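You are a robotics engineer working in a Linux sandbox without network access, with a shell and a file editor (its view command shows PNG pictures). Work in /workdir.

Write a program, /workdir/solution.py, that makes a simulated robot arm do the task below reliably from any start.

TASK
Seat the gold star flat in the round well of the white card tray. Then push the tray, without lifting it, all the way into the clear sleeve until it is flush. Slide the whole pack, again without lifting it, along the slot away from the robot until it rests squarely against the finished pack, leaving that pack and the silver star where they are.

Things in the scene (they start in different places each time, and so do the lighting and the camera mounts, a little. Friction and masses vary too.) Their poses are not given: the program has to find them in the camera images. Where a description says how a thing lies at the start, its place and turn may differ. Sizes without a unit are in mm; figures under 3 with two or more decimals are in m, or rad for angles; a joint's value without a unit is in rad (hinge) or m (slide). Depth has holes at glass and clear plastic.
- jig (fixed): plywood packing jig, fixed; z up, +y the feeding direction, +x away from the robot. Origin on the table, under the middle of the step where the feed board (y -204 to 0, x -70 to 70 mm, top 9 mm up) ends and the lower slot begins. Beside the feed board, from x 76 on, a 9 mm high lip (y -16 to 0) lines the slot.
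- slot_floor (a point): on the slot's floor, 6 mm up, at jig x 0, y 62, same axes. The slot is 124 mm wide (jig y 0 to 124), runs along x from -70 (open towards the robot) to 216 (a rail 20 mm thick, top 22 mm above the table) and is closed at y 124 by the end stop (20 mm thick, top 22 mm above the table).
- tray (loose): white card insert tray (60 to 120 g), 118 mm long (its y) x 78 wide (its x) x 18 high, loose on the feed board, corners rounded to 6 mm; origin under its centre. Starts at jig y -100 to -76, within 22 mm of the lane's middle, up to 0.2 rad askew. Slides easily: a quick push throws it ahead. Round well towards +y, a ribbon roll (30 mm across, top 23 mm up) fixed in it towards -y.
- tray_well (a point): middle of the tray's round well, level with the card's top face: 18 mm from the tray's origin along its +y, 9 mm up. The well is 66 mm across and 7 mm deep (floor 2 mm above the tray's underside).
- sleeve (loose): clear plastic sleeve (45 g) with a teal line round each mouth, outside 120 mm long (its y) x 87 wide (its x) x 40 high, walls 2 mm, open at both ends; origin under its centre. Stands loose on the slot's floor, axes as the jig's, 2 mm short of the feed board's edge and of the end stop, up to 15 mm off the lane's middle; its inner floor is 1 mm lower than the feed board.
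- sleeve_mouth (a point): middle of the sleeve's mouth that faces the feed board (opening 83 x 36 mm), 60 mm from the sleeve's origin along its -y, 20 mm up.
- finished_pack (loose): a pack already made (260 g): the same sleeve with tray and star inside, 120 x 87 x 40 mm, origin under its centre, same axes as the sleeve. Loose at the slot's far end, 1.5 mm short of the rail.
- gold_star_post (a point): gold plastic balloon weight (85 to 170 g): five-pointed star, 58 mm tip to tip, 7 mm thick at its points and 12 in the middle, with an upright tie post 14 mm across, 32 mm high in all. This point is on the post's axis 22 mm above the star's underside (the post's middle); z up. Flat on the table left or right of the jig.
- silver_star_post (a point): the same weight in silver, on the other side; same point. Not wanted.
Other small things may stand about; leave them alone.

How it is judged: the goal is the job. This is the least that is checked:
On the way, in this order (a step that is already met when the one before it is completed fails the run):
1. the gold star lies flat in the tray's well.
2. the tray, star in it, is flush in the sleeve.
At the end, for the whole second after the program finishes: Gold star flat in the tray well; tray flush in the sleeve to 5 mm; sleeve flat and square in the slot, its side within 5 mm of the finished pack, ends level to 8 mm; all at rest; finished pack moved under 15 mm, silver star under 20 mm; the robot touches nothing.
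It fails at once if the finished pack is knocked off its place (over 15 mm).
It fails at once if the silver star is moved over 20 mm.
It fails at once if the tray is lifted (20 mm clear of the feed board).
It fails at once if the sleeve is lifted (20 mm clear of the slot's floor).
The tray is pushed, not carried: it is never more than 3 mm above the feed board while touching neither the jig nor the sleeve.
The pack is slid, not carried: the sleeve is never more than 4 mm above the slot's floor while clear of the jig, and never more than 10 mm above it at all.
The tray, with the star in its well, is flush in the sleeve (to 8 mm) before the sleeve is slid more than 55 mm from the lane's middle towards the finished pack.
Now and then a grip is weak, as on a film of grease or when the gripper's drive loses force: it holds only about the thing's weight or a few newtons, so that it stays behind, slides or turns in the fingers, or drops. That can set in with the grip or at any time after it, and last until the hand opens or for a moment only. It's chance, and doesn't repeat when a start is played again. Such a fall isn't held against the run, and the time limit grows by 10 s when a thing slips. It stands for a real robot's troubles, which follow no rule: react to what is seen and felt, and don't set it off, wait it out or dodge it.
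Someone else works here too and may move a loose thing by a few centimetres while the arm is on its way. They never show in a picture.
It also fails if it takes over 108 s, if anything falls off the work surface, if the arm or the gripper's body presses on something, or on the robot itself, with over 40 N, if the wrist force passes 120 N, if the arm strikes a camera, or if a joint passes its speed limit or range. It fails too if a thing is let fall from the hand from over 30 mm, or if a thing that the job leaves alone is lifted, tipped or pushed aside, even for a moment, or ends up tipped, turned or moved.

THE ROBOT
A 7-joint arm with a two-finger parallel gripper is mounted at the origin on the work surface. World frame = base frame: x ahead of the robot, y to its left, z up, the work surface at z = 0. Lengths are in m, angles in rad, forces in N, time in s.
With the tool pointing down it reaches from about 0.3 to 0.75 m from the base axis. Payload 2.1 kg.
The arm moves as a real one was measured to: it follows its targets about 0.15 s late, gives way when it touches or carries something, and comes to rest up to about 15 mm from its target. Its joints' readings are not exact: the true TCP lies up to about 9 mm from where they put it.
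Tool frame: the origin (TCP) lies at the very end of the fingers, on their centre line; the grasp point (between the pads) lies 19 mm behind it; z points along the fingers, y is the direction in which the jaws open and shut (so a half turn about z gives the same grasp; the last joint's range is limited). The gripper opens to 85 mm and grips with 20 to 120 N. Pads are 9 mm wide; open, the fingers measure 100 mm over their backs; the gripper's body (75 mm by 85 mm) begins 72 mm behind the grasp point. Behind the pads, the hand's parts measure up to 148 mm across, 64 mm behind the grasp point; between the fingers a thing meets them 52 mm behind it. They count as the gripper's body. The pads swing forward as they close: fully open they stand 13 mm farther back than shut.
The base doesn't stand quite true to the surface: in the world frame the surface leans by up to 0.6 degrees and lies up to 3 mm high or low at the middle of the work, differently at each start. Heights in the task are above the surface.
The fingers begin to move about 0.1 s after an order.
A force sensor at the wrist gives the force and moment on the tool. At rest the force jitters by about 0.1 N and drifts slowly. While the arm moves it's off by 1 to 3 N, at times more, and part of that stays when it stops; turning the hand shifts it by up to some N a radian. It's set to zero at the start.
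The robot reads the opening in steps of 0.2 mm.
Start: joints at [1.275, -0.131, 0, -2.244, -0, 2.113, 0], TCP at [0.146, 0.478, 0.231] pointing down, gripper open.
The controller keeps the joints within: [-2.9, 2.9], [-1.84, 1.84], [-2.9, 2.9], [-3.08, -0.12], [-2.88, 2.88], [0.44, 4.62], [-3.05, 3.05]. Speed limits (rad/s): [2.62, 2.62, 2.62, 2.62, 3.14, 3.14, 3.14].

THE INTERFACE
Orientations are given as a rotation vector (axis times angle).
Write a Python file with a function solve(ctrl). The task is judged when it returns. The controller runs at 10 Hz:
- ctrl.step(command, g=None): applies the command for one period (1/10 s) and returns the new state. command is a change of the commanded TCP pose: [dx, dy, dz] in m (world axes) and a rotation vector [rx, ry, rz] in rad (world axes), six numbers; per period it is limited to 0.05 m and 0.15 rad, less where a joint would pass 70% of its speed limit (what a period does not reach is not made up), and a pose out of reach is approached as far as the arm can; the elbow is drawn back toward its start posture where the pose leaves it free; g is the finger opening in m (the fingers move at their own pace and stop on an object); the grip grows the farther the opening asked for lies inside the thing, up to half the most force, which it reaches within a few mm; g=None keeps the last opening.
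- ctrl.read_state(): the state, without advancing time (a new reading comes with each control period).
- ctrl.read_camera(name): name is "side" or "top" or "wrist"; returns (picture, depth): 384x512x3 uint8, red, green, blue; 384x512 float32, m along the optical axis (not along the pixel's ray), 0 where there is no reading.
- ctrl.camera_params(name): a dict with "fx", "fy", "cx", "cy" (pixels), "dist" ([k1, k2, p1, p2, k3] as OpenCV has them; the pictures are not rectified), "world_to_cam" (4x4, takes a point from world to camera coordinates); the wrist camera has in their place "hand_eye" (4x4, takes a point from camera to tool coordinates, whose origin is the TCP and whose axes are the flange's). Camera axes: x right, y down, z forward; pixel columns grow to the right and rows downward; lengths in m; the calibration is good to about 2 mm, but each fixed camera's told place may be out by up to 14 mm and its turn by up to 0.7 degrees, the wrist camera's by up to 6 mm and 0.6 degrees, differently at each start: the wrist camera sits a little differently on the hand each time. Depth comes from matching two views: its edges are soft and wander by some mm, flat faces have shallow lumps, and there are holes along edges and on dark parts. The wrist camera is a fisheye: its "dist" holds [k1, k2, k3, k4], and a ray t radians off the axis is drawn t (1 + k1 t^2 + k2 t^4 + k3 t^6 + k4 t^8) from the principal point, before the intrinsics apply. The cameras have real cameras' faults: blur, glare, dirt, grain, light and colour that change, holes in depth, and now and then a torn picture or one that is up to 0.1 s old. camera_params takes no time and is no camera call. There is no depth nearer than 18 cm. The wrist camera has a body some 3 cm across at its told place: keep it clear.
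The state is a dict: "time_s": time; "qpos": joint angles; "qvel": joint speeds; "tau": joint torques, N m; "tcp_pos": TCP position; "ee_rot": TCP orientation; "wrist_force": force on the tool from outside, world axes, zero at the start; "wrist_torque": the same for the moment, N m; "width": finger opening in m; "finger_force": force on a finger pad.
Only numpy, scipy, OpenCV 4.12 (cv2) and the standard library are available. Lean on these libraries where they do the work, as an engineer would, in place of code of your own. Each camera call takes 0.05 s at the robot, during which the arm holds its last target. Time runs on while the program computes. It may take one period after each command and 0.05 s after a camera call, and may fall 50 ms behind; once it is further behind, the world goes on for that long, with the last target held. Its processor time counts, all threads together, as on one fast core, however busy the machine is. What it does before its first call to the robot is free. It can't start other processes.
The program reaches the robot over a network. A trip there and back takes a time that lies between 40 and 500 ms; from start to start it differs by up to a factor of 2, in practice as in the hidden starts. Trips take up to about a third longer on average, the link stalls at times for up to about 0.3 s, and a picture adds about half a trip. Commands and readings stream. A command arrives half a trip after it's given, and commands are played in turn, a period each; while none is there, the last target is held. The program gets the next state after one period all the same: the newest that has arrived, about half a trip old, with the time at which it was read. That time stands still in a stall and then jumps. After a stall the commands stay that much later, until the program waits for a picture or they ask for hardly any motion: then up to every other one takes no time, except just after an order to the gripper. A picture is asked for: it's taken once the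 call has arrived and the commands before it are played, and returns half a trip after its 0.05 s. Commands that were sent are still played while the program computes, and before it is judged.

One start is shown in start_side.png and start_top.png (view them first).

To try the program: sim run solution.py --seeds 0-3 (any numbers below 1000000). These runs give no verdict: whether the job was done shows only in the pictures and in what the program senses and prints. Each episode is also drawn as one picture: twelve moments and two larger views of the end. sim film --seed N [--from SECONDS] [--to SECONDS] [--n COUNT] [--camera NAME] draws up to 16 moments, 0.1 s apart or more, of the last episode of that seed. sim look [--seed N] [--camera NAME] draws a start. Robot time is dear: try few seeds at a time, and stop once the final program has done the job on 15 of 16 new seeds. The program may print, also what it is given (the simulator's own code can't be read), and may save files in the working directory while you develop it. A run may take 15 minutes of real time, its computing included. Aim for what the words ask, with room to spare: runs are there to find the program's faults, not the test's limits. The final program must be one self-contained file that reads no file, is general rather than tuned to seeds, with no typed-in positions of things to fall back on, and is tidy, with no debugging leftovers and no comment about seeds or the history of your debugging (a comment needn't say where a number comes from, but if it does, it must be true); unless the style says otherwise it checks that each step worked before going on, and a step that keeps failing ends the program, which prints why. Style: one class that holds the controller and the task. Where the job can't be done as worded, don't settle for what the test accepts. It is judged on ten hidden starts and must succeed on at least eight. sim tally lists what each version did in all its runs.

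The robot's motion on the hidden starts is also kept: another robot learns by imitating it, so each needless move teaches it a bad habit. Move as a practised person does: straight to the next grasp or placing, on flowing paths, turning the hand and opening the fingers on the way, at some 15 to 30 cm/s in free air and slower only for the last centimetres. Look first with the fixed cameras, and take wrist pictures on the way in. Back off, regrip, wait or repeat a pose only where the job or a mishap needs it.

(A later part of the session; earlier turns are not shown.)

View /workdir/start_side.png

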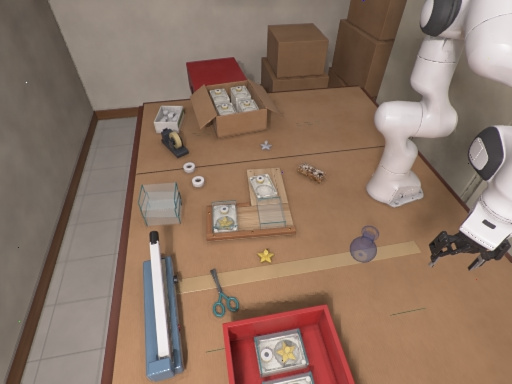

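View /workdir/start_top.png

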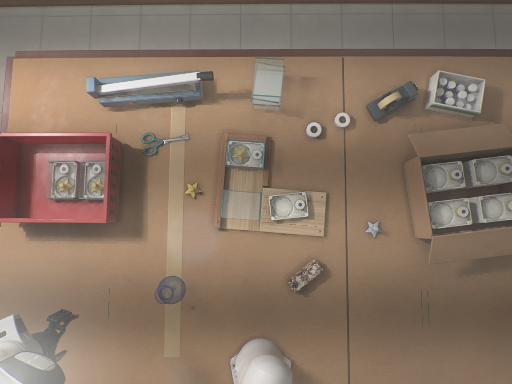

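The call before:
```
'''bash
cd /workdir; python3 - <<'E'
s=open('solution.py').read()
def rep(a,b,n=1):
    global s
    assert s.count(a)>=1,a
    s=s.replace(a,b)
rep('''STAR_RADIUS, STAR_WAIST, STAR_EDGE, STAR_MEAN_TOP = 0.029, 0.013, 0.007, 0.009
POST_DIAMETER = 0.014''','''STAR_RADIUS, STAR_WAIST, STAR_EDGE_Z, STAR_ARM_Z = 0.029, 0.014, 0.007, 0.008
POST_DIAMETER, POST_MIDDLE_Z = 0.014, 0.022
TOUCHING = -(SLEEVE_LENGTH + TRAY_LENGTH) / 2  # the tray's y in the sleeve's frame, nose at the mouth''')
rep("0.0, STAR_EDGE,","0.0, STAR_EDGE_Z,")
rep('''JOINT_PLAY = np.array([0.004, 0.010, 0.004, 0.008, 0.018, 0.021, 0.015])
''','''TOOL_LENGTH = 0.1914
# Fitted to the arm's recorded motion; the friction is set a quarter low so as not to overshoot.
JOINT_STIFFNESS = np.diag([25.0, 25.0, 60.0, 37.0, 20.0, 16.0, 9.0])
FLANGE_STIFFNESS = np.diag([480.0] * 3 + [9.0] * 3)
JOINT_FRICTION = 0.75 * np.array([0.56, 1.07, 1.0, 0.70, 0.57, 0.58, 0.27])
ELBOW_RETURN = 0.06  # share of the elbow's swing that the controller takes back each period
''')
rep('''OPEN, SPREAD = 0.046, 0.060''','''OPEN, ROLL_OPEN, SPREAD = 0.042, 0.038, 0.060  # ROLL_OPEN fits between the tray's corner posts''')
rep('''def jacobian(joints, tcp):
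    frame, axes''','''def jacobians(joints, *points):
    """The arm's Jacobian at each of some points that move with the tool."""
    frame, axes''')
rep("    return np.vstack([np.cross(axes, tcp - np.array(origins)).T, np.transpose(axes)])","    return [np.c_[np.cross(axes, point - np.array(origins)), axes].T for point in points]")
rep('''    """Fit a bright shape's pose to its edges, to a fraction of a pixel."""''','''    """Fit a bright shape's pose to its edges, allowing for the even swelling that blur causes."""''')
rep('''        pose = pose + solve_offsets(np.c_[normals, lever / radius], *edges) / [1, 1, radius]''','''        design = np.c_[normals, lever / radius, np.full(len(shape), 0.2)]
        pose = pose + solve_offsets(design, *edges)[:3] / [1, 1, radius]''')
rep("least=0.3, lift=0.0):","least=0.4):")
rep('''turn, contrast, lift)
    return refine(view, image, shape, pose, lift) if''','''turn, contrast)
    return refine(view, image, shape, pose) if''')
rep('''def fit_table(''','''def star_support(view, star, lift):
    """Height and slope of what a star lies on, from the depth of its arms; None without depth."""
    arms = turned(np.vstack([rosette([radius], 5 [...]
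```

View /tmp/z.png

```text
seed 3: ran (38.86 s, 0.62 s of it while the program computed)
  peaks (forces smoothed over 0.04 s; joint_speed as a share of its limit): {'wrist_N': 13.26, 'joint_speed': 0.33}; upsets: ['gold_star was moved 25 mm at 1.8 s']
  printed:
    23.2 s: the tray is not flush
    done
    run 1 cpu [0.03, 0.22, 0.04, 0.1, 0.05, 0.05, 0.06, 0.06, 0.13, 0.06, 0.0, 0] delay 0.51 handeye [2.8 1.6 5.4]
seed 3 drawn, picture: /workdir/pics/film_3_3.png
1 run
-- picture
3.27 [390.6 417.3  84.2] 28 h [392.6 416.2  82.3] trim [0. 0. 0.] F [ 0.1 -0.3 -0.5] w42.0 f0
3.41 [389.4 420.3  80.4] 28 h [392.6 416.2  82.3] trim [-0.5  0.1  0.8] F [ 0.1 -0.5 -0.5] w42.0 f0
3.49 [386.9 426.3  72.8] 28 h [392.6 416.2  82.3] trim [-0.8  0.2  1.3] F [ 0.1 -0.4 -0.4] w42.0 f0
3.61 [383.7 434.2  62.8] 28 h [392.6 416.2  82.3] trim [-1.1  0.2  1.7] F [ 0.  -0.5 -0.5] w42.0 f0
3.70 [380.8 441.2  53.1] 28 h [392.1 416.5  82.3] trim [-1.3  0.3  1.9] F [ 0.2 -0.7 -0.5] w42.0 f0
3.78 [379.  445.5  45.8] 28 h [390.8 417.6  82.2] trim [-1.4  0.5  1.8] F [ 0.3 -0.5  0.1] w42.0 f0
3.88 [378.3 447.2  40.8] 28 h [387.3 420.2  80.4] trim [-1.3  0.6  1.5] F [ 0.3 -0.6  0.3] w42.0 f0
3.98 [378.2 447.6  37. ] 28 h [382.6 425.3  75.7] trim [-1.3  0.6  1.5] F [ 0.1 -0.9  0.8] w42.0 f0
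4.07 [378.2 447.6  33.5] 28 h [377.6 432.5  67.6] trim [-1.3  0.6  1.5] F [-0.1 -0.6  0.4] w42.0 f0
4.21 [378.2 447.6  30. ] 28 h [372.8 442.3  52.3] trim [-1.3  0.6  1.5] F [ 0.3  0.4 -0.5] w42.0 f0
4.30 [378.2 447.6  26.5] 28 h [372.7 445.7  44.1] trim [-1.3  0.6  1.5] F [-0.2  0.2 -0.6] w42.0 f0
4.38 [378.2 447.6  23. ] 28 h [374.2 446.6  39.1] trim [0.4 0.8 1.4] F [-0.4 -0.3 -0.6] w42.0 f0
4.49 [378.2 447.6  23. ] 28 h [375.5 446.4  35.2] trim [1.1 0.9 1.4] F [-0.2 -0.3 -0.1] w42.0 f0
4.61 [378.2 447.6  23. ] 28 h [375.6 446.2  32.5] trim [1.2 1.2 1.5] F [ 0.1 -0.2  0. ] w42.0 f0
4.70 [378.2 447.6  23. ] 28 h [375.3 446.4  30.1] trim [1.2 1.4 1.6] F [-0.1 -0.1  0.1] w42.0 f0
4.80 [378.2 447.6  23. ] 28 h [375.  446.5  26.8] trim [1.4 1.5 1.6] F [-0.4 -0.1 -0.6] w42.0 f0
4.90 [378.2 447.6  23. ] 28 h [375.6 446.3  23.9] trim [1.5 1.6 1.5] F [-0.4 -0.  -0.6] w42.0 f0
5.01 [378.2 447.6  23. ] 28 h [377.4 446.4  23.1] trim [2.  1.7 1.3] F [ 0.  -0.3 -0.6] w42.0 f0
5.11 [378.2 447.6  19.8] 28 h [378.3 446.8  23.5] trim [2.  1.9 1.3] F [ 0.2 -0.5 -0.3] w42.0 f0
5.19 [378.2 447.6  17.5] 28 h [378.6 447.   23.7] trim [1.7 1.9 1.2] F [ 0.1 -0.2 -0.3] w42.0 f0
5.31 [378.2 447.6  16.3] 28 h [378.7 447.   23.7] trim [1.5 1.9 1.1] F [ 0.1 -0.2 -0.5] w42.0 f0
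5.38 [378.2 447.6  16. ] 28 h [378.7 447.   23.7] trim [1.4 2.  1. ] F [-0.  -0.2 -0.6] w42.0 f0
5.48 [378.2 447.6  16. ] 28 h [378.8 446.8  23.4] trim [1.3 2.1 0.9] F [ 0.  -0.2 -0.1] w42.0 f0
5.58 [378.2 447.6  16. ] 28 h [379.2 446.8  21.6] trim [1.4 2.2 0.9] F [ 0.2 -0.1 -0.2] w42.0 f0
5.68 [378.2 447.6  16. ] 28 h [379.1 446.7  18.7] trim [1.4 2.2 0.9] F [-0.  -0.3 -0.2] w42.0 f0
5.78 [378.2 447.6  16. ] 28 h [378.8 446.7  16.4] trim [1.4 2.2 0.9] F [ 0.3 -0.4 -0.4] w42.0 f0
5.89 [378.2 447.6  16. ] 28 h [378.7 447.   15.4] trim [1.4 2.2 0.9] F [ 0.  -0.1 -0.5] w42.0 f0
5.97 [378.2 447.6  16. ] 28 h [379.  447.4  15.7] trim [1.4 2.2 0.9] F [ 0.2 -0.1 -0.3] w37.3 f0
6.03 [378.2 447.6  16. ] 28 h [379.3 447.8  16. ] trim [1.4 2.2 0.9] F [-0.  -0.1 -0.2] w27.4 f0
6.17 [378.2 447.6  16. ] 28 h [379.9 448.5  16.6] trim [1.4 2.2 0.9] F [0.6 0.5 0.3] w9.7 f59
-- place_star
6.30 [378.2 447.6  17.2] 28 h [380.  448.6  16.6] trim [1.4 2.2 0.9] F [-0.8 -1.2  2.8] w9.5 f59
6.41 [378.2 447.6  22.3] 28 h [380.  448.6  16.6] trim [0.9 1.9 0.7] F [-0.9 -1.3  3.2] w9.5 f59
6.50 [378.2 447.6  32.3] 28 h [380.  448.6  16.6] trim [0.5 1.7 0.6] F [-1.2 -1.6  3.7] w9.5 f59
6.57 [378.2 447.6  46. ] 28 h [380.  448.6  16.6] trim [0.2 1.6 0.5] F [-1.3 -1.7  4. ] w9.5 f59
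6.64 [378.4 445.7  59.9] 27 h [380.  448.6  16.6] trim [0.  1.4 0.5] F [-1.5 -2.   4.3] w9.5 f59
6.78 [379.5 437.7  70.4] 25 h [380.  448.7  16.8] trim [-0.1  1.4  0.6] F [ 0.2 -0.1 -1.9] w9.3 f59
6.89 [381.6 421.2  76.1] 21 h [379.9 449.4  18.9] trim [-0.2  1.3  0.8] F [ 0.1 -0.3 -3.4] w9.3 f59
6.99 [384.7 397.8  77.8] 15 h [380.  450.6  27.1] trim [-0.3  1.   0.9] F [ 0.5 -0.4 -3.5] w9.3 f59
7.08 [388.1 371.6  78. ] 8 h [380.8 451.2  40.2] trim [-0.3  1.   0.9] F [ 0.3 -0.1 -2.5] w9.3 f59
7.21 [391.5 345.1  78. ] 1 h [382.3 448.7  60.7] trim [-0.3  1.   0.9] F [-0.1  1.4 -1.3] w9.3 f59
7.31 [395.  318.7  78. ] -6 h [385.8 439.7  71.8] trim [-0.3  1.   0.9] F [-0.5  1.2 -1. ] w9.3 f59
7.40 [398.4 292.2  78. ] -12 h [389.3 420.9  74.9] trim [-0.3  1.   0.9] F [-0.3  1.2 -1.6] w9.3 f59
7.48 [401.9 265.7  78. ] -19 h [392.2 397.   74. ] trim [-0.3  1.   0.9] F [ 0.5  0.6 -1.7] w9.3 f59
7.58 [405.3 239.2  78. ] -26 h [396.2 367.1  72.3] trim [-0.3  1.   0.9] F [ 0.3 -0.5 -2.5] w9.3 f59
7.70 [408.8 212.7  78. ] -33 h [400.  335.4  71.6] trim [-0.3  1.   0.9] F [ 0.  -1.  -2.3] w9.3 f59
7.77 [412.2 186.2  78. ] -40 h [401.5 318.4  71.7] trim [-0.3  1.   0.9] F [-0.2 -0.8 -1.9] w9.3 f59
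7.86 [415.7 159.7  78. ] -47 h [403.6 294.6  72. ] trim [-0.3  1.   0.9] F [-0.7 -1.1 -1.9] w9.3 f59
7.96 [419.1 133.2  78. ] -54 h [406.2 267.9  72.3] trim [-0.3  1.   0.9] F [-0.6 -0.2 -1.4] w9.3 f59
8.07 [422.6 106.7  78. ] -61 h [409.4 236.6  72.4] trim [-0.3  1.   0.9] F [ 0.5 -0.7 -1.7] w9.3 f59
8.18 [426.   80.3  78. ] -67 h [411.9 210.3  72.5] trim [-0.3  1.   0.9] F [ 0.1 -1.2 -2.2] w9.3 f59
8.29 [429.5  53.8  78. ] -74 h [414.8 180.1  72.7] trim [-0.3  1.   0.9] F [-0.6 -0.1 -1. ] w9.3 f59
8.38 [432.9  27.3  78. ] -81 h [417.  158.7  72.8] trim [-0.3  1.   0.9] F [-0.  -1.  -1.4] w9.3 f59
8.50 [436.4   0.8  78. ] -88 h [420.9 125.7  73.2] trim [-0.3  1.   0.9] F [ 0.2 -0.4 -1.6] w9.3 f59
8.58 [439.6 -23.9  78. ] -94 h [424.1 102.6  73.5] trim [-0.3  1.   0.9] F [ 0.3 -0.5 -1.7] w9.3 f59
8.69 [442.1 -42.9  78. ] -99 h [427.9  72.5  74. ] trim [-0.3  1.   0.9] F [ 0.  -0.1 -1.7] w9.3 f59
8.77 [443.5 -53.5  78. ] -102 h [430.1  52.4  74.3] trim [-0.3  1.   0.9] F [-0.7  0.1 -2.1] w9.3 f59
8.86 [443.9 -57.   78. ] -103 h [432.6  28.2  74.7] trim [-0.3  1.   0.9] F [-0.3 -0.4 -2.3] w9.3 f59
8.93 [444.  -57.4  78. ] -103 h [434.    8.3  74.8] trim [-0.3  1.   0.9] F [ 0.7 -1.1 -2.1] w9.3 f59
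9.08 [444.  -57.4  78. ] -103 h [435.5 -29.1  76.3] trim [-0.3  1.   0.9] F [ 0.2 -0.3 -2.5] w9.3 f59
9.16 [444.  -57.4  78. ] -103 h [436.6 -43.9  77.8] trim [-0.3  1.   0.9] F [ 0.  -2.1 -1.7] w9.3 f59
-- picture
9.86 [444.3 -57.2  78.8] -103 h [439.2 -55.2  79.3] trim [-0.3  1.   0.9] F [-0.4 -0.5 -2. ] w9.3 f59
9.97 [444.7 -56.4  74.4] -103 h [439.3 -55.2  79.3] trim [1.1 0.4 1.1] F [-0.3 -0.4 -1.9] w9.3 f59
10.08 [445.5 -55.2  66.8] -103 h [439.3 -55.1  79.3] trim [ 2.  -0.1  1.3] F [-0.3 -0.3 -1.9] w9.3 f59
10.19 [446.1 -54.1  58.9] -103 h [439.9 -54.9  79.3] trim [ 2.7 -0.4  1.4] F [-0.6 -0.7 -1.7] w9.3 f59
10.28 [446.5 -53.6  53. ] -103 h [441.8 -54.2  78.3] trim [ 3.1 -0.7  1.5] F [-0.4 -0.8 -1.4] w9.3 f59
10.36 [446.6 -53.5  49. ] -103 h [443.5 -54.2  76.2] trim [ 2.8 -1.1  1.6] F [-0.4 -0.5 -1.9] w9.3 f59
10.47 [446.6 -53.5  45.5] -103 h [443.7 -54.9  70.8] trim [ 2.5 -1.3  1.4] F [-0.6 -0.6 -1.7] w9.3 f59
10.59 [446.6 -53.5  42. ] -103 h [443.9 -54.7  62.9] trim [ 2.6 -1.1  1.3] F [-0.4 -0.5 -1.9] w9.3 f59
10.69 [446.6 -53.5  38.5] -103 h [444.4 -54.   55.2] trim [ 2.6 -1.1  1.3] F [-0.1 -0.4 -2.1] w9.3 f59
10.78 [446.6 -53.5  38.5] -103 h [444.5 -53.7  49.4] trim [ 3.2 -0.9  1.4] F [-0.4 -0.2 -2.7] w9.3 f59
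10.86 [446.6 -53.5  38.5] -103 h [444.4 -53.7  45.1] trim [ 3.7 -0.9  1.5] F [-0.1  0.  -2. ] w9.3 f59
10.97 [446.6 -53.5  38.5] -103 h [444.5 -54.1  41.1] trim [ 4.  -0.9  1.6] F [-0.1 -0.4 -2.1] w9.3 f59
11.08 [446.6 -53.5  38.5] -103 h [444.6 -54.1  38.2] trim [ 4.2 -0.8  1.7] F [ 0.  -0.3 -2.2] w9.3 f59
11.18 [446.6 -53.5  38.5] -103 h [444.3 -54.1  36.5] trim [ 4.3 -0.7  1.8] F [-0.5 -0.3 -2.3] w9.3 f59
11.25 [446.6 -53.5  38.5] -103 h [445.4 -54.1  36.4] trim [ 4.5 -0.6  2.2] F [-0.5 -0.2 -2.1] w9.3 f59
11.35 [446.6 -53.5  35. ] -103 h [447.  -54.1  36.9] trim [ 4.4 -0.5  2.5] F [-0.2 -0.3 -2.1] w9.3 f59
11.47 [446.6 -53.5  31.6] -103 h [447.5 -53.9  37.2] trim [ 4.1 -0.5  2.7] F [-0.5 -0.3 -2.2] w9.3 f59
11.58 [446.6 -53.5  28.6] -103 h [447.5 -53.6  37.1] trim [ 3.8 -0.5  2.8] F [-0.7 -0.3 -2.1] w9.3 f59
11.68 [446.6 -53.5  26.7] -103 h [447.8 -53.3  37.2] trim [ 3.6 -0.5  2.8] F [-0.6 -0.5 -2.2] w9.3 f59
11.78 [446.6 -53.5  25.8] -103 h [448. -53.  37.] trim [ 3.5 -0.6  2.9] F [-0.7 -0.5 -1.9] w9.3 f59
11.84 [446.6 -53.5  25.6] -103 h [447.9 -53.   36.1] trim [ 3.3 -0.7  2.8] F [-0.4 -0.2 -2. ] w9.3 f59
11.94 [446.6 -53.5  25.6] -103 h [447.6 -53.1  33. ] trim [ 3.3 -0.8  2.7] F [-0.   0.1 -1.8] w9.3 f59
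12.02 [446.6 -53.5  25.6] -103 h [447.2 -53.3  30. ] trim [ 3.2 -0.8  2.7] F [-0.3 -0.4 -2.1] w9.3 f59
12.19 [446.6 -53.5  25.6] -103 h [447.1 -53.5  29. ] trim [ 3.3 -0.8  2.7] F [-5.7  0.2 11.4] w9.3 f61
12.28 [446.6 -53.5  25.6] -103 h [447.1 -53.5  29. ] trim [ 3.3 -0.8  2.7] F [-5.7  0.4 11.6] w9.3 f61
12.39 [446.6 -53.5  25.6] -103 h [447.1 -53.5  29. ] trim [ 3.3 -0.8  2.7] F [-5.7  0.4 11.7] w9.3 f61
-- picture
-- take_tray
12.93 [447.1 -54.5  24.2] -103 h [448.3 -53.9  26.1] trim [ 3.3 -0.8  2.7] F [-0.4 -0.3 -0.5] w42.0 f0
13.04 [446.2 -57.7  24.4] -103 h [448.4 -53.9  26.1] trim [ 3.  -0.7  2.1] F [-0.4 -0.4 -0.4] w42.0 f0
13.14 [444.5 -64.2  24.9] -103 h [448.4 -53.8  26.1] trim [ 2.8 -0.7  1.7] F [-0.4 -0.3 -0.5] w42.0 f0
13.24 [442.2 -73.   25.5] -103 h [448.4 -53.8  26.1] trim [ 2.6 -0.7  1.4] F [-0.5 -0.4 -0.4] w42.0 f0
13.34 [439.7 -82.7  26.1] -103 h [448.7 -54.1  26.1] trim [ 2.5 -0.7  1.2] F [-0.4 -0.  -0.2] w42.0 f0
13.43 [437.4 -91.6  26.5] -104 h [448.2 -56.   25.9] trim [ 2.3 -0.6  1.1] F [-0.  -0.  -0.2] w42.0 f0
13.54 [435.7 -98.2  26. ] -104 h [446.7 -61.6  25.4] trim [ 2.2 -0.5  1. ] F [-0.6  0.2 -1. ] w42.0 f0
13.68 [ 434.8 -101.6   24.7] -104 h [444.1 -73.2  24.8] trim [ 2.  -0.4  1. ] F [-0.4 -0.4 -0.4] w42.0 f0
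13.74 [ 434.8 -101.6   24.7] -104 h [442.6 -79.5  24.6] trim [ 2.  -0.4  1. ] F [-0.6 -0.7 -0.1] w42.0 f0
13.83 [ 434.8 -101.6   24.7] -104 h [440.6 -88.1  24.3] trim [ 2.  -0.4  1. ] F [ 0.2 -0.6 -0.3] w42.0 f0
13.93 [ 434.8 -101.6   24.7] -104 h [438.6 -95.8  24.1] trim [ 2.  -0.4  1. ] F [-0.2 -0.4 -0.4] w42.0 f0
14.03 [ 434.8 -101.6   24.7] -104 h [ 436.4 -101.7   23.5] trim [ 1.4 -0.4  1.6] F [-0.8 -0.7 -0.2] w42.0 f0
14.16 [ 434.8 -101.6   24.7] -104 h [ 435.2 -102.7   22.8] trim [ 1.2 -0.2  1.8] F [-0.6  0.  -0.4] w42.0 f0
14.25 [ 434.5 -102.6   23.3] -104 h [ 435.2 -102.5   22.6] trim [1.3 0.  2.1] F [-0.3 -0.1 -0.5] w42.0 f0
14.38 [ 434.5 -102.6   22.6] -104 h [ 435.4 -102.3   22.7] trim [1.3 0.2 2.4] F [-0.2 -0.2 -0.4] w42.0 f0
14.43 [ 434.5 -102.6   22.5] -104 h [ 435.5 -102.    22.7] trim [1.3 0.2 2.6] F [-0.1 -0.2 -0.5] w42.0 f0
14.53 [ 434.5 -102.6   22.5] -104 h [ 435.7 -101.6   22.9] trim [1.3 0.2 2.7] F [-0.4 -0.2 -0.4] w42.0 f0
14.64 [ 434.5 -102.6   22.5] -104 h [ 435.7 -101.3   22.9] trim [1.3 0.2 2.7] F [-0.6 -0.2 -0.4] w42.0 f0
14.75 [ 434.5 -102.6   22.5] -104 h [ 435.2 -101.6   22.7] trim [1.3 0.2 2.7] F [-0.6  0.  -0.5] w42.0 f0
14.86 [ 434.5 -102.6   22.5] -104 h [ 435.  -102.    22.6] trim [1.3 0.2 2.7] F [-0.4 -0.5 -0.4] w42.0 f0
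-- picture
-- steer_tray
15.57 [ 434.5 -102.1   22.7] -104 h [ 435.2 -102.    23.4] trim [1.3 0.2 2.7] F [-0.6 -0.6  2.3] w26.1 f59
15.66 [434.1 -99.8  22.6] -103 h [ 435.2 -102.    23.4] trim [ 1.1 -0.   2.7] F [-0.6 -0.7  2.3] w26.1 f59
15.78 [433.5 -95.1  22.4] -101 h [ 435.2 -102.    23.4] trim [ 1.  -0.2  2.7] F [-0.6 -0.6  2.2] w26.1 f59
15.88 [432.5 -88.8  22.1] -100 h [ 435.2 -101.9   23.4] trim [ 0.9 -0.3  2.7] F [-0.6 -1.   2.2] w26.1 f59
15.93 [431.5 -81.9  21.7] -97 h [ 435.2 -101.9   23.4] trim [ 0.9 -0.3  2.7] F [-0.1 -1.4  2. ] w26.1 f59
16.00 [430.5 -75.   21.4] -95 h [ 435.2 -101.8   23.4] trim [ 0.8 -0.4  2.7] F [ 0.2 -2.2  1. ] w26.1 f59
16.14 [429.4 -68.1  21. ] -93 h [435.6 -99.6  23.4] trim [ 0.7 -0.2  2.7] F [-0.5 -3.   1.6] w26.1 f59
16.27 [428.5 -61.6  20.7] -91 h [435.8 -91.9  23.5] trim [ 0.4 -0.2  2.7] F [ 0.4 -3.   2.5] w26.1 f59
16.36 [427.9 -56.   20.5] -90 h [435.5 -85.3  23.5] trim [-0.2 -0.4  2.7] F [ 0.1 -3.   2.5] w26.1 f59
16.48 [427.5 -51.4  20.4] -90 h [434.5 -76.7  23.5] trim [-0.8 -0.6  2.7] F [ 0.3 -2.5  2.5] w26.1 f60
16.56 [427.4 -47.7  20.4] -89 h [433.6 -71.4  23.6] trim [-1.3 -0.8  2.7] F [ 0.7 -2.6  2.8] w26.1 f60
16.67 [427.3 -44.2  20.4] -89 h [432.4 -64.9  23.6] trim [-1.7 -0.9  2.7] F [ 0.3 -3.   3.5] w26.1 f60
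16.76 [427.3 -44.2  20.4] -89 h [431.4 -60.   23.6] trim [-2.  -0.9  2.7] F [ 0.7 -2.8  3.3] w26.1 f60
16.87 [427.3 -44.2  20.4] -89 h [430.2 -55.   23.7] trim [-2.2 -0.8  2.7] F [ 0.6 -2.3  2.9] w26.1 f60
16.97 [427.3 -44.2  20.4] -89 h [429.2 -51.5  23.7] trim [-2.3 -0.9  2.7] F [ 0.6 -2.3  3.5] w26.1 f60
17.07 [427.3 -44.2  20.4] -89 h [428.5 -48.6  23.7] trim [-2.3 -0.8  2.7] F [ 0.8 -2.2  3.2] w26.1 f60
17.18 [427.3 -44.2  20.4] -89 h [428.2 -47.8  23.7] trim [-2.3 -0.7  2.7] F [ 1.4 -1.4  2.8] w26.1 f60
17.27 [427.3 -44.2  20.4] -89 h [428.2 -47.8  23.7] trim [-2.3 -0.6  2.7] F [ 1.4 -1.8  3. ] w26.1 f60
17.35 [427.3 -44.2  20.4] -89 h [428.2 -47.8  23.7] trim [-2.2 -0.5  2.7] F [ 1.5 -1.7  3.1] w26.1 f60
17.43 [427.3 -44.2  20.4] -89 h [428.2 -47.8  23.7] trim [-2.5  0.4  2.7] F [ 1.4 -1.8  3.2] w26.1 f60
17.57 [427.3 -44.2  20.4] -89 h [428.2 -47.8  23.7] trim [-2.6  1.1  2.7] F [ 1.4 -1.7  3.1] w26.1 f60
17.65 [427.3 -44.2  20.4] -89 h [428.2 -47.8  23.7] trim [-2.8  1.6  2.7] F [ 1.4 -1.7  3.1] w26.1 f60
17.76 [427.3 -44.2  20.4] -89 h [428.2 -47.8  23.7] trim [-2.9  1.9  2.7] F [ 1.4 -1.7  3.1] w26.1 f60
17.87 [427.3 -44.2  20.4] -89 h [428.2 -47.8  23.7] trim [-2.9  2.2  2.7] F [ 1.4 -1.7  3.1] w26.1 f60
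17.92 [427.3 -44.2  20.4] -89 h [428.2 -47.8  23.7] trim [-3.   2.5  2.7] F [ 1.6 -1.9  3. ] w26.1 f60
18.00 [427.3 -44.2  20.4] -89 h [428.1 -47.8  23.8] trim [-3.1  2.9  2.7] F [ 1.7 -2.3  3. ] w26.1 f60
18.16 [427.2 -40.7  20.4] -89 h [428.  -47.6  23.8] trim [-3.2  3.4  2.7] F [ 1.6 -2.6  3.2] w26.1 f60
18.27 [427.2 -37.2  20.4] -89 h [427.8 -47.2  23.8] trim [-3.2  3.9  2.7] F [ 1.6 -2.5  3.2] w26.1 f60
18.34 [427.1 -33.7  20.4] -89 h [427.7 -47.   23.8] trim [-3.3  4.2  2.7] F [ 1.7 -2.5  3.2] w26.1 f60
18.48 [427.  -30.2  20.4] -89 h [427.6 -46.6  23.8] trim [-3.3  4.4  2.7] F [ 1.5 -3.   3. ] w26.1 f60
18.57 [427.  -26.7  20.4] -89 h [427.3 -44.8  23.7] trim [-3.3  4.6  2.7] F [ 0.6 -3.9  3.9] w26.1 f60
18.68 [426.9 -23.4  20.4] -89 h [426.9 -40.2  23.8] trim [-3.2  4.3  2.7] F [-0.1 -3.1  3.4] w26.1 f60
18.77 [426.9 -21.   20.4] -89 h [426.4 -35.3  23.8] trim [-3.2  4.3  2.7] F [-0.2 -2.9  3.5] w26.1 f60
18.88 [426.9 -19.6  20.4] -89 h [426.  -30.5  23.8] trim [-3.   4.2  2.7] F [-0.1 -2.8  3.4] w26.1 f60
18.97 [426.8 -19.2  20.4] -89 h [425.9 -27.5  23.9] trim [-2.8  4.1  2.7] F [-0.1 -3.2  3.7] w26.1 f60
19.07 [426.8 -19.2  20.4] -89 h [425.8 -24.5  23.9] trim [-2.6  4.2  2.7] F [ 0.1 -3.6  3.6] w26.1 f60
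19.18 [426.8 -19.2  20.4] -89 h [425.7 -21.6  23.9] trim [-2.4  4.2  2.7] F [-0.2 -3.7  3.6] w26.1 f60
< truncated lines 159-175 >
....1  30.1] trim [-0.1  4.2  1.5] F [-0.1 -0.4  0.2] w38.0 f0
21.31 [425.9 -34.7  14. ] -89 h [421.9 -53.1  24.7] trim [0.7 4.2 1.6] F [ 0.  -0.3 -0.4] w38.0 f0
21.38 [425.8 -27.7  14. ] -89 h [421.4 -52.3  20. ] trim [1.3 4.2 1.5] F [-0.4 -1.  -0.5] w38.0 f0
21.50 [425.8 -20.7  14. ] -89 h [422.2 -48.5  15.2] trim [1.9 4.2 1. ] F [-1.4 -4.2  6.2] w38.0 f3
21.60 [425.8 -13.7  14. ] -89 h [423.4 -45.2  15.4] trim [2.2 4.2 0.9] F [-1.1 -3.9  3.4] w38.0 f2
21.72 [425.7  -6.7  14. ] -89 h [424.5 -38.3  15.6] trim [2.1 4.2 0.8] F [ 0.4 -5.5  2.3] w38.0 f3
21.82 [425.7   0.3  14. ] -89 h [425.1 -31.4  15.6] trim [2.  4.2 0.5] F [-0.5 -5.6  2.6] w38.0 f3
21.90 [425.7   7.3  14. ] -89 h [425.5 -25.2  15.6] trim [1.9 4.2 0.4] F [-0.8 -5.3  2.5] w38.0 f3
21.99 [425.6  14.3  14. ] -89 h [425.8 -18.8  15.6] trim [1.9 4.2 0.2] F [-1.  -5.5  2.4] w38.0 f3
22.12 [425.6  21.3  14. ] -89 h [426.1 -12.8  15.6] trim [ 1.9  4.2 -0. ] F [-1.8 -9.8  3.7] w38.0 f5
22.20 [426.1 -12.8  15.6] -89 h [426.2  -9.3  15.6] trim [0. 0. 0.] F [-1.7 -9.7  4.5] w38.0 f5
22.25 [426.1 -12.8  15.6] -89 h [426.2  -6.6  15.6] trim [0. 0. 0.] F [-2.  -9.7  4.7] w38.0 f5
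22.42 [426.1 -12.8  15.6] -89 h [426.2   5.2  15.7] trim [0. 0. 0.] F [ -1.8 -10.    6. ] w38.0 f5
22.52 [426.1 -12.8  15.6] -89 h [426.2  10.7  15.8] trim [0. 0. 0.] F [-1.4 -3.6  5. ] w38.0 f3
22.62 [426.1 -12.8  15.6] -89 h [425.6   2.2  15.4] trim [0. 0. 0.] F [ 0.1  0.9 -0.1] w38.0 f0
22.70 [426.1 -12.8  15.6] -89 h [424.8 -11.6  15.1] trim [0. 0. 0.] F [-0.2 -1.9  0.1] w38.0 f0
-- picture
23.31 [426.2 -12.8  15. ] -89 h [424.6 -16.4  14.3] trim [0. 0. 0.] F [ 0.3 -0.3 -0.3] w38.0 f0
23.43 [426.2 -12.8  15. ] -89 h [424.6 -16.4  14.3] trim [0. 0. 0.] F [ 0.3 -0.3 -0.4] w38.0 f0
23.49 [426.2 -12.8  15. ] -89 h [424.6 -16.4  14.3] trim [0. 0. 0.] F [ 0.3 -0.3 -0.3] w38.0 f0
23.59 [426.2 -12.8  16.2] -89 h [424.6 -16.4  14.3] trim [0. 0. 0.] F [ 0.3 -0.3 -0.4] w38.0 f0
23.72 [426.2 -12.8  21.2] -89 h [424.6 -16.2  14.3] trim [0.4 1.  0.2] F [ 0.2 -0.2 -0.3] w38.0 f0
23.79 [426.2 -12.8  31.2] -89 h [424.6 -16.   14.3] trim [0.8 1.7 0.3] F [ 0.1 -0.2 -0.3] w38.0 f0
23.88 [426.2 -12.8  45. ] -89 h [424.6 -15.7  14.3] trim [1.  2.1 0.4] F [ 0.  -0.1 -0.1] w38.0 f0
24.02 [426.2 -12.8  59. ] -89 h [424.6 -15.5  14.4] trim [1.2 2.3 0.5] F [ 0.  -0.3 -0.3] w38.0 f0
24.10 [426.2 -12.8  69.7] -89 h [425.3 -14.7  15.3] trim [1.3 2.4 0.5] F [ 0.  -0.2 -0.9] w38.0 f0
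24.22 [426.2 -12.8  75.7] -89 h [426.9 -12.4  21.2] trim [1.2 2.3 0.5] F [-0.1 -0.  -1.3] w38.0 f0
24.30 [426.2 -12.8  77.7] -89 h [428.5 -11.2  30.3] trim [0.8 1.8 0.4] F [-0.2  0.1 -1.2] w38.0 f0
24.39 [426.2 -12.8  78. ] -89 h [430.2 -11.1  44.1] trim [0.8 1.8 0.4] F [ 0.3 -0.3 -0.5] w38.0 f0
24.49 [426.2 -12.8  78. ] -89 h [430.7 -11.4  59.6] trim [0.8 1.8 0.4] F [-0.2 -0.2  0.6] w38.0 f0
24.62 [426.2 -12.8  78. ] -89 h [429.6 -11.7  74.5] trim [0.8 1.8 0.4] F [-0.1 -0.3  0.5] w38.0 f0
-- picture
-- push_tray
25.32 [425.4 -11.9  78.1] -89 h [424.2 -11.5  78. ] trim [0.8 1.8 0.4] F [-0.1  0.  -0.3] w38.0 f0
25.43 [426.3  -9.3  77.6] -88 h [424.2 -11.5  78. ] trim [1.  1.8 0.5] F [-0.2 -0.  -0.3] w38.0 f0
25.52 [427.7  -5.6  75.8] -88 h [424.2 -11.5  78. ] trim [1.2 1.8 0.5] F [-0.1 -0.1 -0.3] w38.0 f0
25.58 [428.9  -2.4  71.7] -88 h [424.2 -11.5  78. ] trim [1.3 1.8 0.5] F [-0.1 -0.  -0.4] w38.0 f0
25.68 [429.4  -1.   65.8] -88 h [424.2 -11.4  78. ] trim [1.4 1.8 0.5] F [-0.1 -0.4 -0.2] w38.0 f0
25.82 [429.5  -0.8  58.9] -88 h [424.5  -9.1  77.6] trim [1.5 1.8 0.5] F [ 0.1 -0.4 -0.2] w38.0 f0
25.93 [429.5  -0.8  51.9] -88 h [425.9  -5.1  76.1] trim [1.7 1.8 0.5] F [-0.  -0.5  0.1] w38.0 f0
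26.02 [429.5  -0.8  44.9] -88 h [427.   -1.4  72.8] trim [2.1 1.8 0.5] F [-0.1  0.1 -0.3] w38.0 f0
26.12 [429.5  -0.8  37.9] -88 h [427.3   0.7  67.3] trim [2.3 1.8 0.4] F [-0.2  0.7 -0.2] w38.0 f0
26.23 [429.5  -0.8  30.9] -88 h [427.3   1.   60.7] trim [2.6 1.8 0.3] F [-0.2 -0.1 -0.3] w38.0 f0
26.32 [429.5  -0.5  24.3] -88 h [427.4   1.3  54. ] trim [2.9 1.8 0.5] F [ 0.2 -0.4 -0.4] w38.0 f0
26.38 [429.4   1.1  18.9] -88 h [427.5   1.4  50. ] trim [3.1 1.8 0.5] F [ 0.5 -0.8 -0.3] w38.0 f0
26.47 [429.2   4.8  15.6] -88 h [427.5   1.6  44.2] trim [3.3 1.8 0.5] F [ 0.1 -0.1 -0.2] w38.0 f0
26.62 [429.   10.5  14.2] -88 h [427.5   2.   33.6] trim [3.5 1.8 0.5] F [ 0.4 -0.3 -0.1] w38.0 f0
26.68 [428.7  17.2  14. ] -88 h [427.4   2.1  29. ] trim [3.8 1.8 0.5] F [-0.1 -0.1 -0.5] w38.0 f0
26.77 [428.4  24.2  14. ] -88 h [427.1   2.3  22.9] trim [4.  1.8 0.5] F [ 0.3 -0.4 -0.6] w38.0 f0
26.88 [428.1  30.9  14. ] -88 h [427.    3.3  17.1] trim [4.4 1.8 0.2] F [ 0.1 -0.8 -0.4] w38.0 f0
26.96 [427.9  36.6  14. ] -88 h [427.2   5.8  14.3] trim [4.7 1.8 0.3] F [ 0.1 -0.8 -0.7] w38.0 f0
27.08 [427.8  41.2  14. ] -88 h [428.1  12.   12.5] trim [4.9 1.8 0.6] F [-2.2 -8.5  2.9] w38.0 f5
27.20 [427.6  45.   14. ] -88 h [428.3  12.9  12.6] trim [4.7 1.8 1.1] F [-2.3 -9.4  2.3] w38.0 f4
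27.32 [427.6  48.5  14. ] -88 h [428.3  18.   12.7] trim [4.6 1.8 1.3] F [-2.4 -8.1  0.9] w38.0 f4
27.41 [427.5  52.   14. ] -88 h [428.1  25.3  12.7] trim [4.5 1.8 1.5] F [-1.8 -6.6 -0.2] w38.0 f3
27.48 [427.4  55.1  14. ] -88 h [428.   31.3  12.8] trim [4.4 1.8 1.5] F [-1.7 -6.3 -0.8] w38.0 f3
27.59 [427.3  57.4  14. ] -88 h [427.5  37.3  13. ] trim [4.4 1.8 1.5] F [-1.  -6.6 -1.2] w38.0 f3
27.68 [427.3  58.5  14. ] -88 h [427.3  39.9  13.1] trim [4.6 1.8 1.5] F [-1.1 -7.3 -0.5] w38.0 f3
27.76 [427.3  58.8  14. ] -88 h [427.2  42.   13.2] trim [4.8 1.8 1.5] F [-1.2 -7.4 -0.6] w38.0 f3
27.89 [427.3  58.8  14. ] -88 h [426.9  46.1  13.3] trim [5.  1.8 1.5] F [-0.8 -7.3 -0.7] w38.0 f3
28.00 [427.3  58.8  14. ] -88 h [426.9  48.1  13.6] trim [5.  1.8 1.5] F [ -1.6 -11.1   0.7] w38.0 f5
-- picture
-- slide_pack
28.69 [428.4  58.   13.6] -88 h [428.   47.8  13.4] trim [5.  1.8 1.5] F [-2.4 -9.4  0.6] w38.0 f4
28.78 [428.4  55.8  14.5] -89 h [428.   47.8  13.4] trim [5.1 4.8 1.5] F [-2.4 -9.3  0.6] w38.0 f4
28.89 [428.4  51.5  16.1] -89 h [428.   47.8  13.4] trim [5.1 7.  1.8] F [-2.3 -9.3  0.6] w38.0 f4
28.98 [428.4  45.4  18.3] -89 h [428.1  47.9  13.5] trim [5.2 8.1 2.5] F [-1.4 -7.9  0.1] w42.7 f4
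29.07 [428.4  39.4  21.8] -89 h [428.   48.3  13.5] trim [5.3 8.5 3.2] F [-2.  -7.8  0.2] w56.4 f4
29.18 [428.4  34.9  28.2] -89 h [428.   48.7  13.5] trim [5.3 8.7 3.7] F [-2.1 -9.1  0.5] w59.9 f4
29.27 [428.1  32.9  37.9] -88 h [428.   48.5  13.5] trim [5.4 8.7 4.1] F [-1.7 -6.5 -0.4] w59.9 f3
29.37 [427.   33.7  48. ] -87 h [428.6  48.2  14.2] trim [5.4 8.8 4.3] F [-1.2 -2.9 -1. ] w59.9 f1
29.47 [424.4  37.   54.8] -83 h [430.3  47.7  16.6] trim [5.2 8.6 4.5] F [-0.3 -0.5 -1.6] w59.9 f0
29.57 [420.4  42.2  57.5] -77 h [432.4  45.1  21.4] trim [4.7 8.4 4.1] F [-0.1  0.3 -0.7] w59.9 f0
29.67 [415.7  48.3  58. ] -71 h [434.1  42.   29.3] trim [3.7 7.9 3.1] F [ 0.3 -0.5 -1. ] w59.9 f0
29.77 [410.9  54.6  58. ] -64 h [434.9  41.   39.8] trim [2.6 6.6 2.2] F [ 0.1 -0.  -1. ] w59.9 f0
29.89 [406.   60.9  58. ] -57 h [434.4  41.3  53.3] trim [2.6 6.6 2.2] F [ 1.3 -1.9  0.3] w59.9 f0
29.98 [401.2  67.2  58. ] -50 h [431.8  44.1  59.1] trim [2.6 6.6 2.2] F [ 0.2 -1.   1. ] w59.9 f0
30.07 [396.4  73.5  58. ] -43 h [426.8  49.4  60.8] trim [0.7 5.8 1.8] F [ 0.1 -0.4  0.3] w59.9 f0
30.15 [391.5  79.8  58. ] -36 h [419.7  54.6  59.3] trim [-0.4  5.   1.5] F [-0.4 -0.2 -0.1] w59.9 f0
30.28 [386.7  86.1  58. ] -29 h [410.5  63.2  56.6] trim [-0.9  4.5  1.5] F [-0.9 -1.  -0.4] w59.9 f0
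30.37 [381.9  92.4  58. ] -22 h [406.5  69.3  56.1] trim [-1.   4.3  2. ] F [-0.1 -0.7  0.1] w59.9 f0
30.47 [377.   98.7  58. ] -16 h [401.6  75.8  55.9] trim [-1.3  4.   2.6] F [ 0.5 -1.1 -0.5] w59.9 f0
30.57 [372.4 104.8  57.7] -9 h [395.1  81.6  55.6] trim [-1.8  3.6  3. ] F [ 0.6 -1.1 -0.2] w59.9 f0
30.68 [368.7 109.7  56.1] -4 h [388.7  87.3  55.5] trim [-2.3  3.3  3.2] F [ 0.3 -0.5 -0.5] w59.9 f0
30.78 [366.3 112.7  52.5] -0 h [383.5  93.2  55.9] trim [-2.3  3.1  3.4] F [ 0.4 -0.3  0.1] w59.9 f0
30.89 [365.4 113.9  46.8] 1 h [378.3  99.9  56.8] trim [-2.3  3.1  3.6] F [ 0.6 -0.6 -0.2] w59.9 f0
30.98 [365.2 114.1  40.1] 1 h [373.7 105.5  57.3] trim [-2.3  3.   3.7] F [-0.2 -0.4  0. ] w59.9 f0
31.07 [365.2 114.1  33.1] 1 h [369.5 110.   57.3] trim [-2.5  3.   3.6] F [ 0.5 -0.2  0.1] w59.9 f0
31.14 [365.2 114.1  26.1] 1 h [366.4 113.2  56.2] trim [-2.6  2.8  3.2] F [0.3 0.2 0. ] w59.9 f0
31.29 [365.5 114.2  19.4] 1 h [362.1 115.2  51.8] trim [-2.2  2.4  2.7] F [ 0.1  0.2 -0.1] w59.9 f0
31.36 [367.1 114.2  14. ] 1 h [361.2 115.3  48.9] trim [-1.1  2.   2.7] F [ 0.2 -0.2 -0.4] w59.9 f0
31.44 [370.7 114.3  10.6] 1 h [360.5 115.4  44.1] trim [-0.2  1.8  2.7] F [ 0.6 -0.4  0. ] w59.9 f0
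31.58 [376.3 114.4   9.2] 1 h [359.8 116.   33.8] trim [0.6 1.8 2.8] F [ 0.2 -0.5  0.3] w59.9 f0
31.66 [383.  114.5   8.9] 1 h [359.5 115.9  27.9] trim [1.2 1.6 3.1] F [ 0.1 -0.1  0.2] w59.9 f0
31.74 [390.  114.7   8.9] 1 h [359.4 115.6  22. ] trim [1.8 1.5 3.1] F [-0.1 -0.5 -0.6] w59.9 f0
31.86 [397.  114.8   8.9] 1 h [362.8 115.9  16.7] trim [2.3 1.3 3.1] F [-0.1 -0.3 -0.9] w59.9 f0
31.95 [404.  115.    8.9] 1 h [367.7 116.4  14.2] trim [2.1 1.1 3.1] F [-0.  -0.2 -0.5] w59.9 f0
32.07 [411.  115.1   8.9] 1 h [375.8 116.5  12.8] trim [1.2 0.7 2.8] F [-1.3  0.1  0.9] w59.9 f1
32.16 [418.  115.3   8.9] 1 h [382.4 116.2  12.5] trim [0.8 0.4 1.9] F [-1.2 -0.2  0.7] w59.9 f1
32.24 [425.  115.4   8.9] 1 h [388.6 115.6  12.5] trim [0.9 0.3 1.2] F [-0.9 -0.4 -0.8] w59.9 f0
32.39 [432.  115.6   8.9] 1 h [399.8 115.1  12.4] trim [1.2 0.4 0.8] F [-1.  -0.5 -0.5] w59.9 f0
32.49 [439.  115.7   8.9] 1 h [406.6 115.2  12.4] trim [1.5 0.5 0.4] F [-1.  -0.9  0.7] w59.9 f1
32.56 [446.  115.9   8.9] 1 h [410.7 115.2  12.3] trim [1.6 0.6 0.2] F [-1.2 -0.5  0.9] w59.9 f1
32.63 [452.8 116.    8.9] 1 h [415.4 115.2  12.2] trim [ 1.6  0.6 -0. ] F [-1.1 -0.3  1.2] w59.9 f1
32.72 [459.  116.1   8.9] 1 h [420.8 115.2  11.9] trim [ 1.4  0.6 -0.3] F [-1.  -0.1  1.3] w59.9 f1
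32.83 [464.1 116.2   8.9] 1 h [429.  115.   11.5] trim [ 1.3  0.6 -0.6] F [-1.5  0.1  1.2] w59.9 f1
32.96 [468.2 116.3   8.9] 1 h [438.3 115.   11. ] trim [ 1.3  0.6 -0.9] F [-1.1 -0.6  1.1] w59.9 f1
33.04 [471.7 116.4   8.9] 1 h [444.3 115.2  10.6] trim [ 1.3  0.8 -1.1] F [-0.9 -0.4  0.9] w59.9 f1
33.18 [474.6 116.5   8.9] 1 h [453.9 115.4  10.1] trim [ 1.5  0.9 -1.2] F [-1.3 -0.4  0.6] w59.9 f1
33.29 [476.5 116.5   8.9] 1 h [460.1 115.5   9.5] trim [ 1.6  1.  -1.2] F [-1.  -0.3  1.2] w59.9 f1
33.38 [477.3 116.5   8.9] 1 h [464.4 115.6   9. ] trim [ 1.5  1.1 -1.1] F [-1.2 -0.7  0.9] w59.9 f1
33.46 [477.5 116.5   8.9] 1 h [467.4 115.8   8.6] trim [ 1.4  1.1 -1. ] F [-1.  -0.6  0.8] w59.9 f1
33.59 [477.5 116.5   8.9] 1 h [470.7 116.    8.1] trim [ 1.5  1.1 -0.9] F [-6.  -0.5  6.1] w60.1 f3
33.68 [477.5 116.5   8.9] 1 h [470.5 115.9   8.2] trim [ 1.5  1.1 -0.7] F [-5.2  0.1  3. ] w60.1 f3
33.76 [477.5 116.5   8.9] 1 h [470.4 115.8   8.2] trim [ 1.7  1.2 -0.6] F [-5.2 -0.   2.8] w60.1 f3
33.88 [477.5 116.5   8.9] 1 h [470.4 115.8   8.2] trim [ 1.9  1.2 -0.5] F [-5.5  0.2  2.5] w60.1 f3
33.98 [477.5 116.5   8.9] 1 h [470.4 115.7   8.2] trim [ 2.3  1.3 -0.5] F [-5.1  0.1  1.7] w60.1 f2
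34.06 [477.5 116.5   8.9] 1 h [470.4 115.7   8.3] trim [ 2.6  1.4 -0.4] F [-4.9 -0.2  1.5] w60.1 f2
34.16 [477.5 116.5   8.9] 1 h [470.4 115.7   8.3] trim [ 3.1  1.4 -0.4] F [-4.6 -0.3  0.9] w60.1 f2
34.25 [477.5 116.5   8.9] 1 h [470.4 115.7   8.3] trim [ 4.6  1.6 -0.3] F [-4.6 -0.3  0.6] w59.9 f2
34.32 [477.5 116.5   8.9] 1 h [470.4 115.7   8.3] trim [ 5.8  1.7 -0.2] F [-5.  -0.3  1.4] w59.9 f3
34.49 [477.5 116.5   8.9] 1 h [470.3 115.7   8.3] trim [ 6.7  1.8 -0. ] F [-5.9 -0.3  2.4] w60.1 f3
34.55 [477.5 116.5   8.9] 1 h [470.3 115.7   8.3] trim [7.5 1.9 0.1] F [-5.9 -0.3  2.4] w59.9 f3
34.62 [477.5 116.5   8.9] 1 h [470.3 115.7   8.3] trim [8.1 2.  0.1] F [-6.5 -0.5  2.7] w60.1 f3
34.75 [477.5 116.5   8.9] 1 h [470.3 115.6   8.3] trim [8.8 2.1 0.2] F [-7.4 -0.8  2.8] w60.1 f4
34.85 [477.5 116.5   8.9] 1 h [470.3 115.6   8.3] trim [9.6 2.2 0.3] F [-7.9 -1.   2.9] w60.1 f4
34.98 [477.  116.5   9.1] 1 h [470.2 115.6   8.4] trim [10.6  2.3  0.4] F [-8.3 -1.3  3.1] w60.1 f4
35.08 [474.7 116.5   9.8] 1 h [470.2 115.6   8.4] trim [11.6  2.4  0.4] F [-9.  -1.3  2.9] w60.1 f4
35.17 [470.6 116.4  12.1] 1 h [470.1 115.5   8.4] trim [12.   2.6  0.5] F [-9.3 -1.4  3.2] w60.1 f5
35.29 [465.6 116.3  17.5] 1 h [470.1 115.5   8.4] trim [12.   2.8  1.2] F [-9.9 -1.6  3.4] w60.1 f5
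35.38 [461.3 116.2  27. ] 1 h [470.1 115.5   8.5] trim [12.   3.   1.7] F [-9.9 -1.8  3.3] w60.1 f5
35.48 [458.1 116.1  39.9] 1 h [470.  115.5   8.5] trim [12.   3.1  2.1] F [-9.2 -1.7  2.7] w60.1 f5
35.58 [455.5 116.1  54.4] 1 h [470.  115.5   8.4] trim [12.   3.2  2.4] F [-8.1 -1.4  2.2] w60.1 f4
35.67 [452.9 116.   69.2] 1 h [469.9 115.5   8.8] trim [12.   3.3  2.7] F [-4.3 -1.3 -1.9] w59.9 f2
35.77 [450.5 116.   82.9] 1 h [470.  115.7  11.8] trim [12.   3.3  2.9] F [-3.5 -1.9 -3. ] w59.9 f2
35.89 [448.7 115.9  93. ] 1 h [469.1 116.2  21.7] trim [12.   3.3  2.5] F [-3.6 -1.2 -2.9] w59.9 f2
35.95 [447.8 115.9  98.4] 1 h [468.9 117.   29.8] trim [12.   3.3  2.5] F [-3.  -0.6 -1.9] w59.9 f1
36.09 [447.5 115.9  99.9] 1 h [470.8 119.9  56. ] trim [12.   3.3  2.5] F [0.4 1.4 0.5] w59.9 f0
36.17 [447.5 115.9 100. ] 1 h [471.2 120.6  70.6] trim [12.   3.3  2.5] F [0.4 0.1 0. ] w59.9 f0
36.28 [447.5 115.9 100. ] 1 h [468.3 120.   88.7] trim [12.   3.3  2.5] F [0.3 0.1 0.8] w59.9 f0
36.39 [447.5 115.9 100. ] 1 h [464.5 119.   98.8] trim [12.   3.3  2.5] F [-0.1 -0.3 -0. ] w59.9 f0
2 3.2 hand [392.6 416.2  82.3] 28.2 star [378.2 447.6  10.3] 0.0 tray [439.9 -74.9 -13.2] sleeve [424. 102.   0.] pack [604. 108.   0.] tilt [1.6 0.4]
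3 9.7 hand [438.9 -54.3  79.7] -102.3 star [439.  -51.3  23.9] 63.1 tray [442.6 -68.  -13.1] sleeve [424. 102.   0.] pack [604. 108.   0.] tilt [ 0.8 -0.3]
4 12.8 hand [448.3 -53.8  26.1] -103.1 star [448.4 -51.2 -47.5] 11.0 tray [443.  -67.6 -13.7] sleeve [424. 102.   0.] pack [604. 108.   0.] tilt [ 1.  -0.2]
5 15.5 hand [ 435.2 -102.    23.4] -103.8 star [448.4 -51.2 -47.5] 11.0 tray [425.7  15.7   1.1] sleeve [423.9 112.7   1.1] pack [604. 108.   0.] tilt [ 0.9 -0.3]
6 19.8 hand [425.4 -16.   23.4] -89.0 star [448.4 -51.2 -47.5] 11.0 tray [424.   18.1   1.5] sleeve [423.6 116.1   1.4] pack [604. 108.   0.] tilt [ 0.9 -0.1]
7 23.2 hand [424.6 -16.4  14.3] -88.6 star [448.4 -51.2 -47.5] 11.0 tray [424.   18.1   1.5] sleeve [427.  115.5   1.6] pack [610.3 117.6   2.1] tilt [ 1.  -0.2]
8 25.1 hand [424.2 -11.5  78. ] -88.5 star [448.4 -51.2 -47.5] 11.0 tray [426.9  74.6   2. ] sleeve [425.8 114.3   1.5] pack [610.3 117.6   2.1] tilt [ 1.  -0.2]
9 28.5 hand [428.   47.8  13.4] -88.6 star [448.4 -51.2 -47.5] 11.0 tray [427.2 115.5   1.2] sleeve [427.2 115.5   1.2] pack [610.5 117.5   1.6] tilt [ 1.  -0.2]
11 37.4 hand [457.7 117.9 100.9] 1.3 star [448.4 -51.2 -47.5] 11.0 tray [427.2 115.5   1.2] sleeve [427.2 115.5   1.2] pack [610.5 117.5   1.6] tilt [ 1.6 -0.2]
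```

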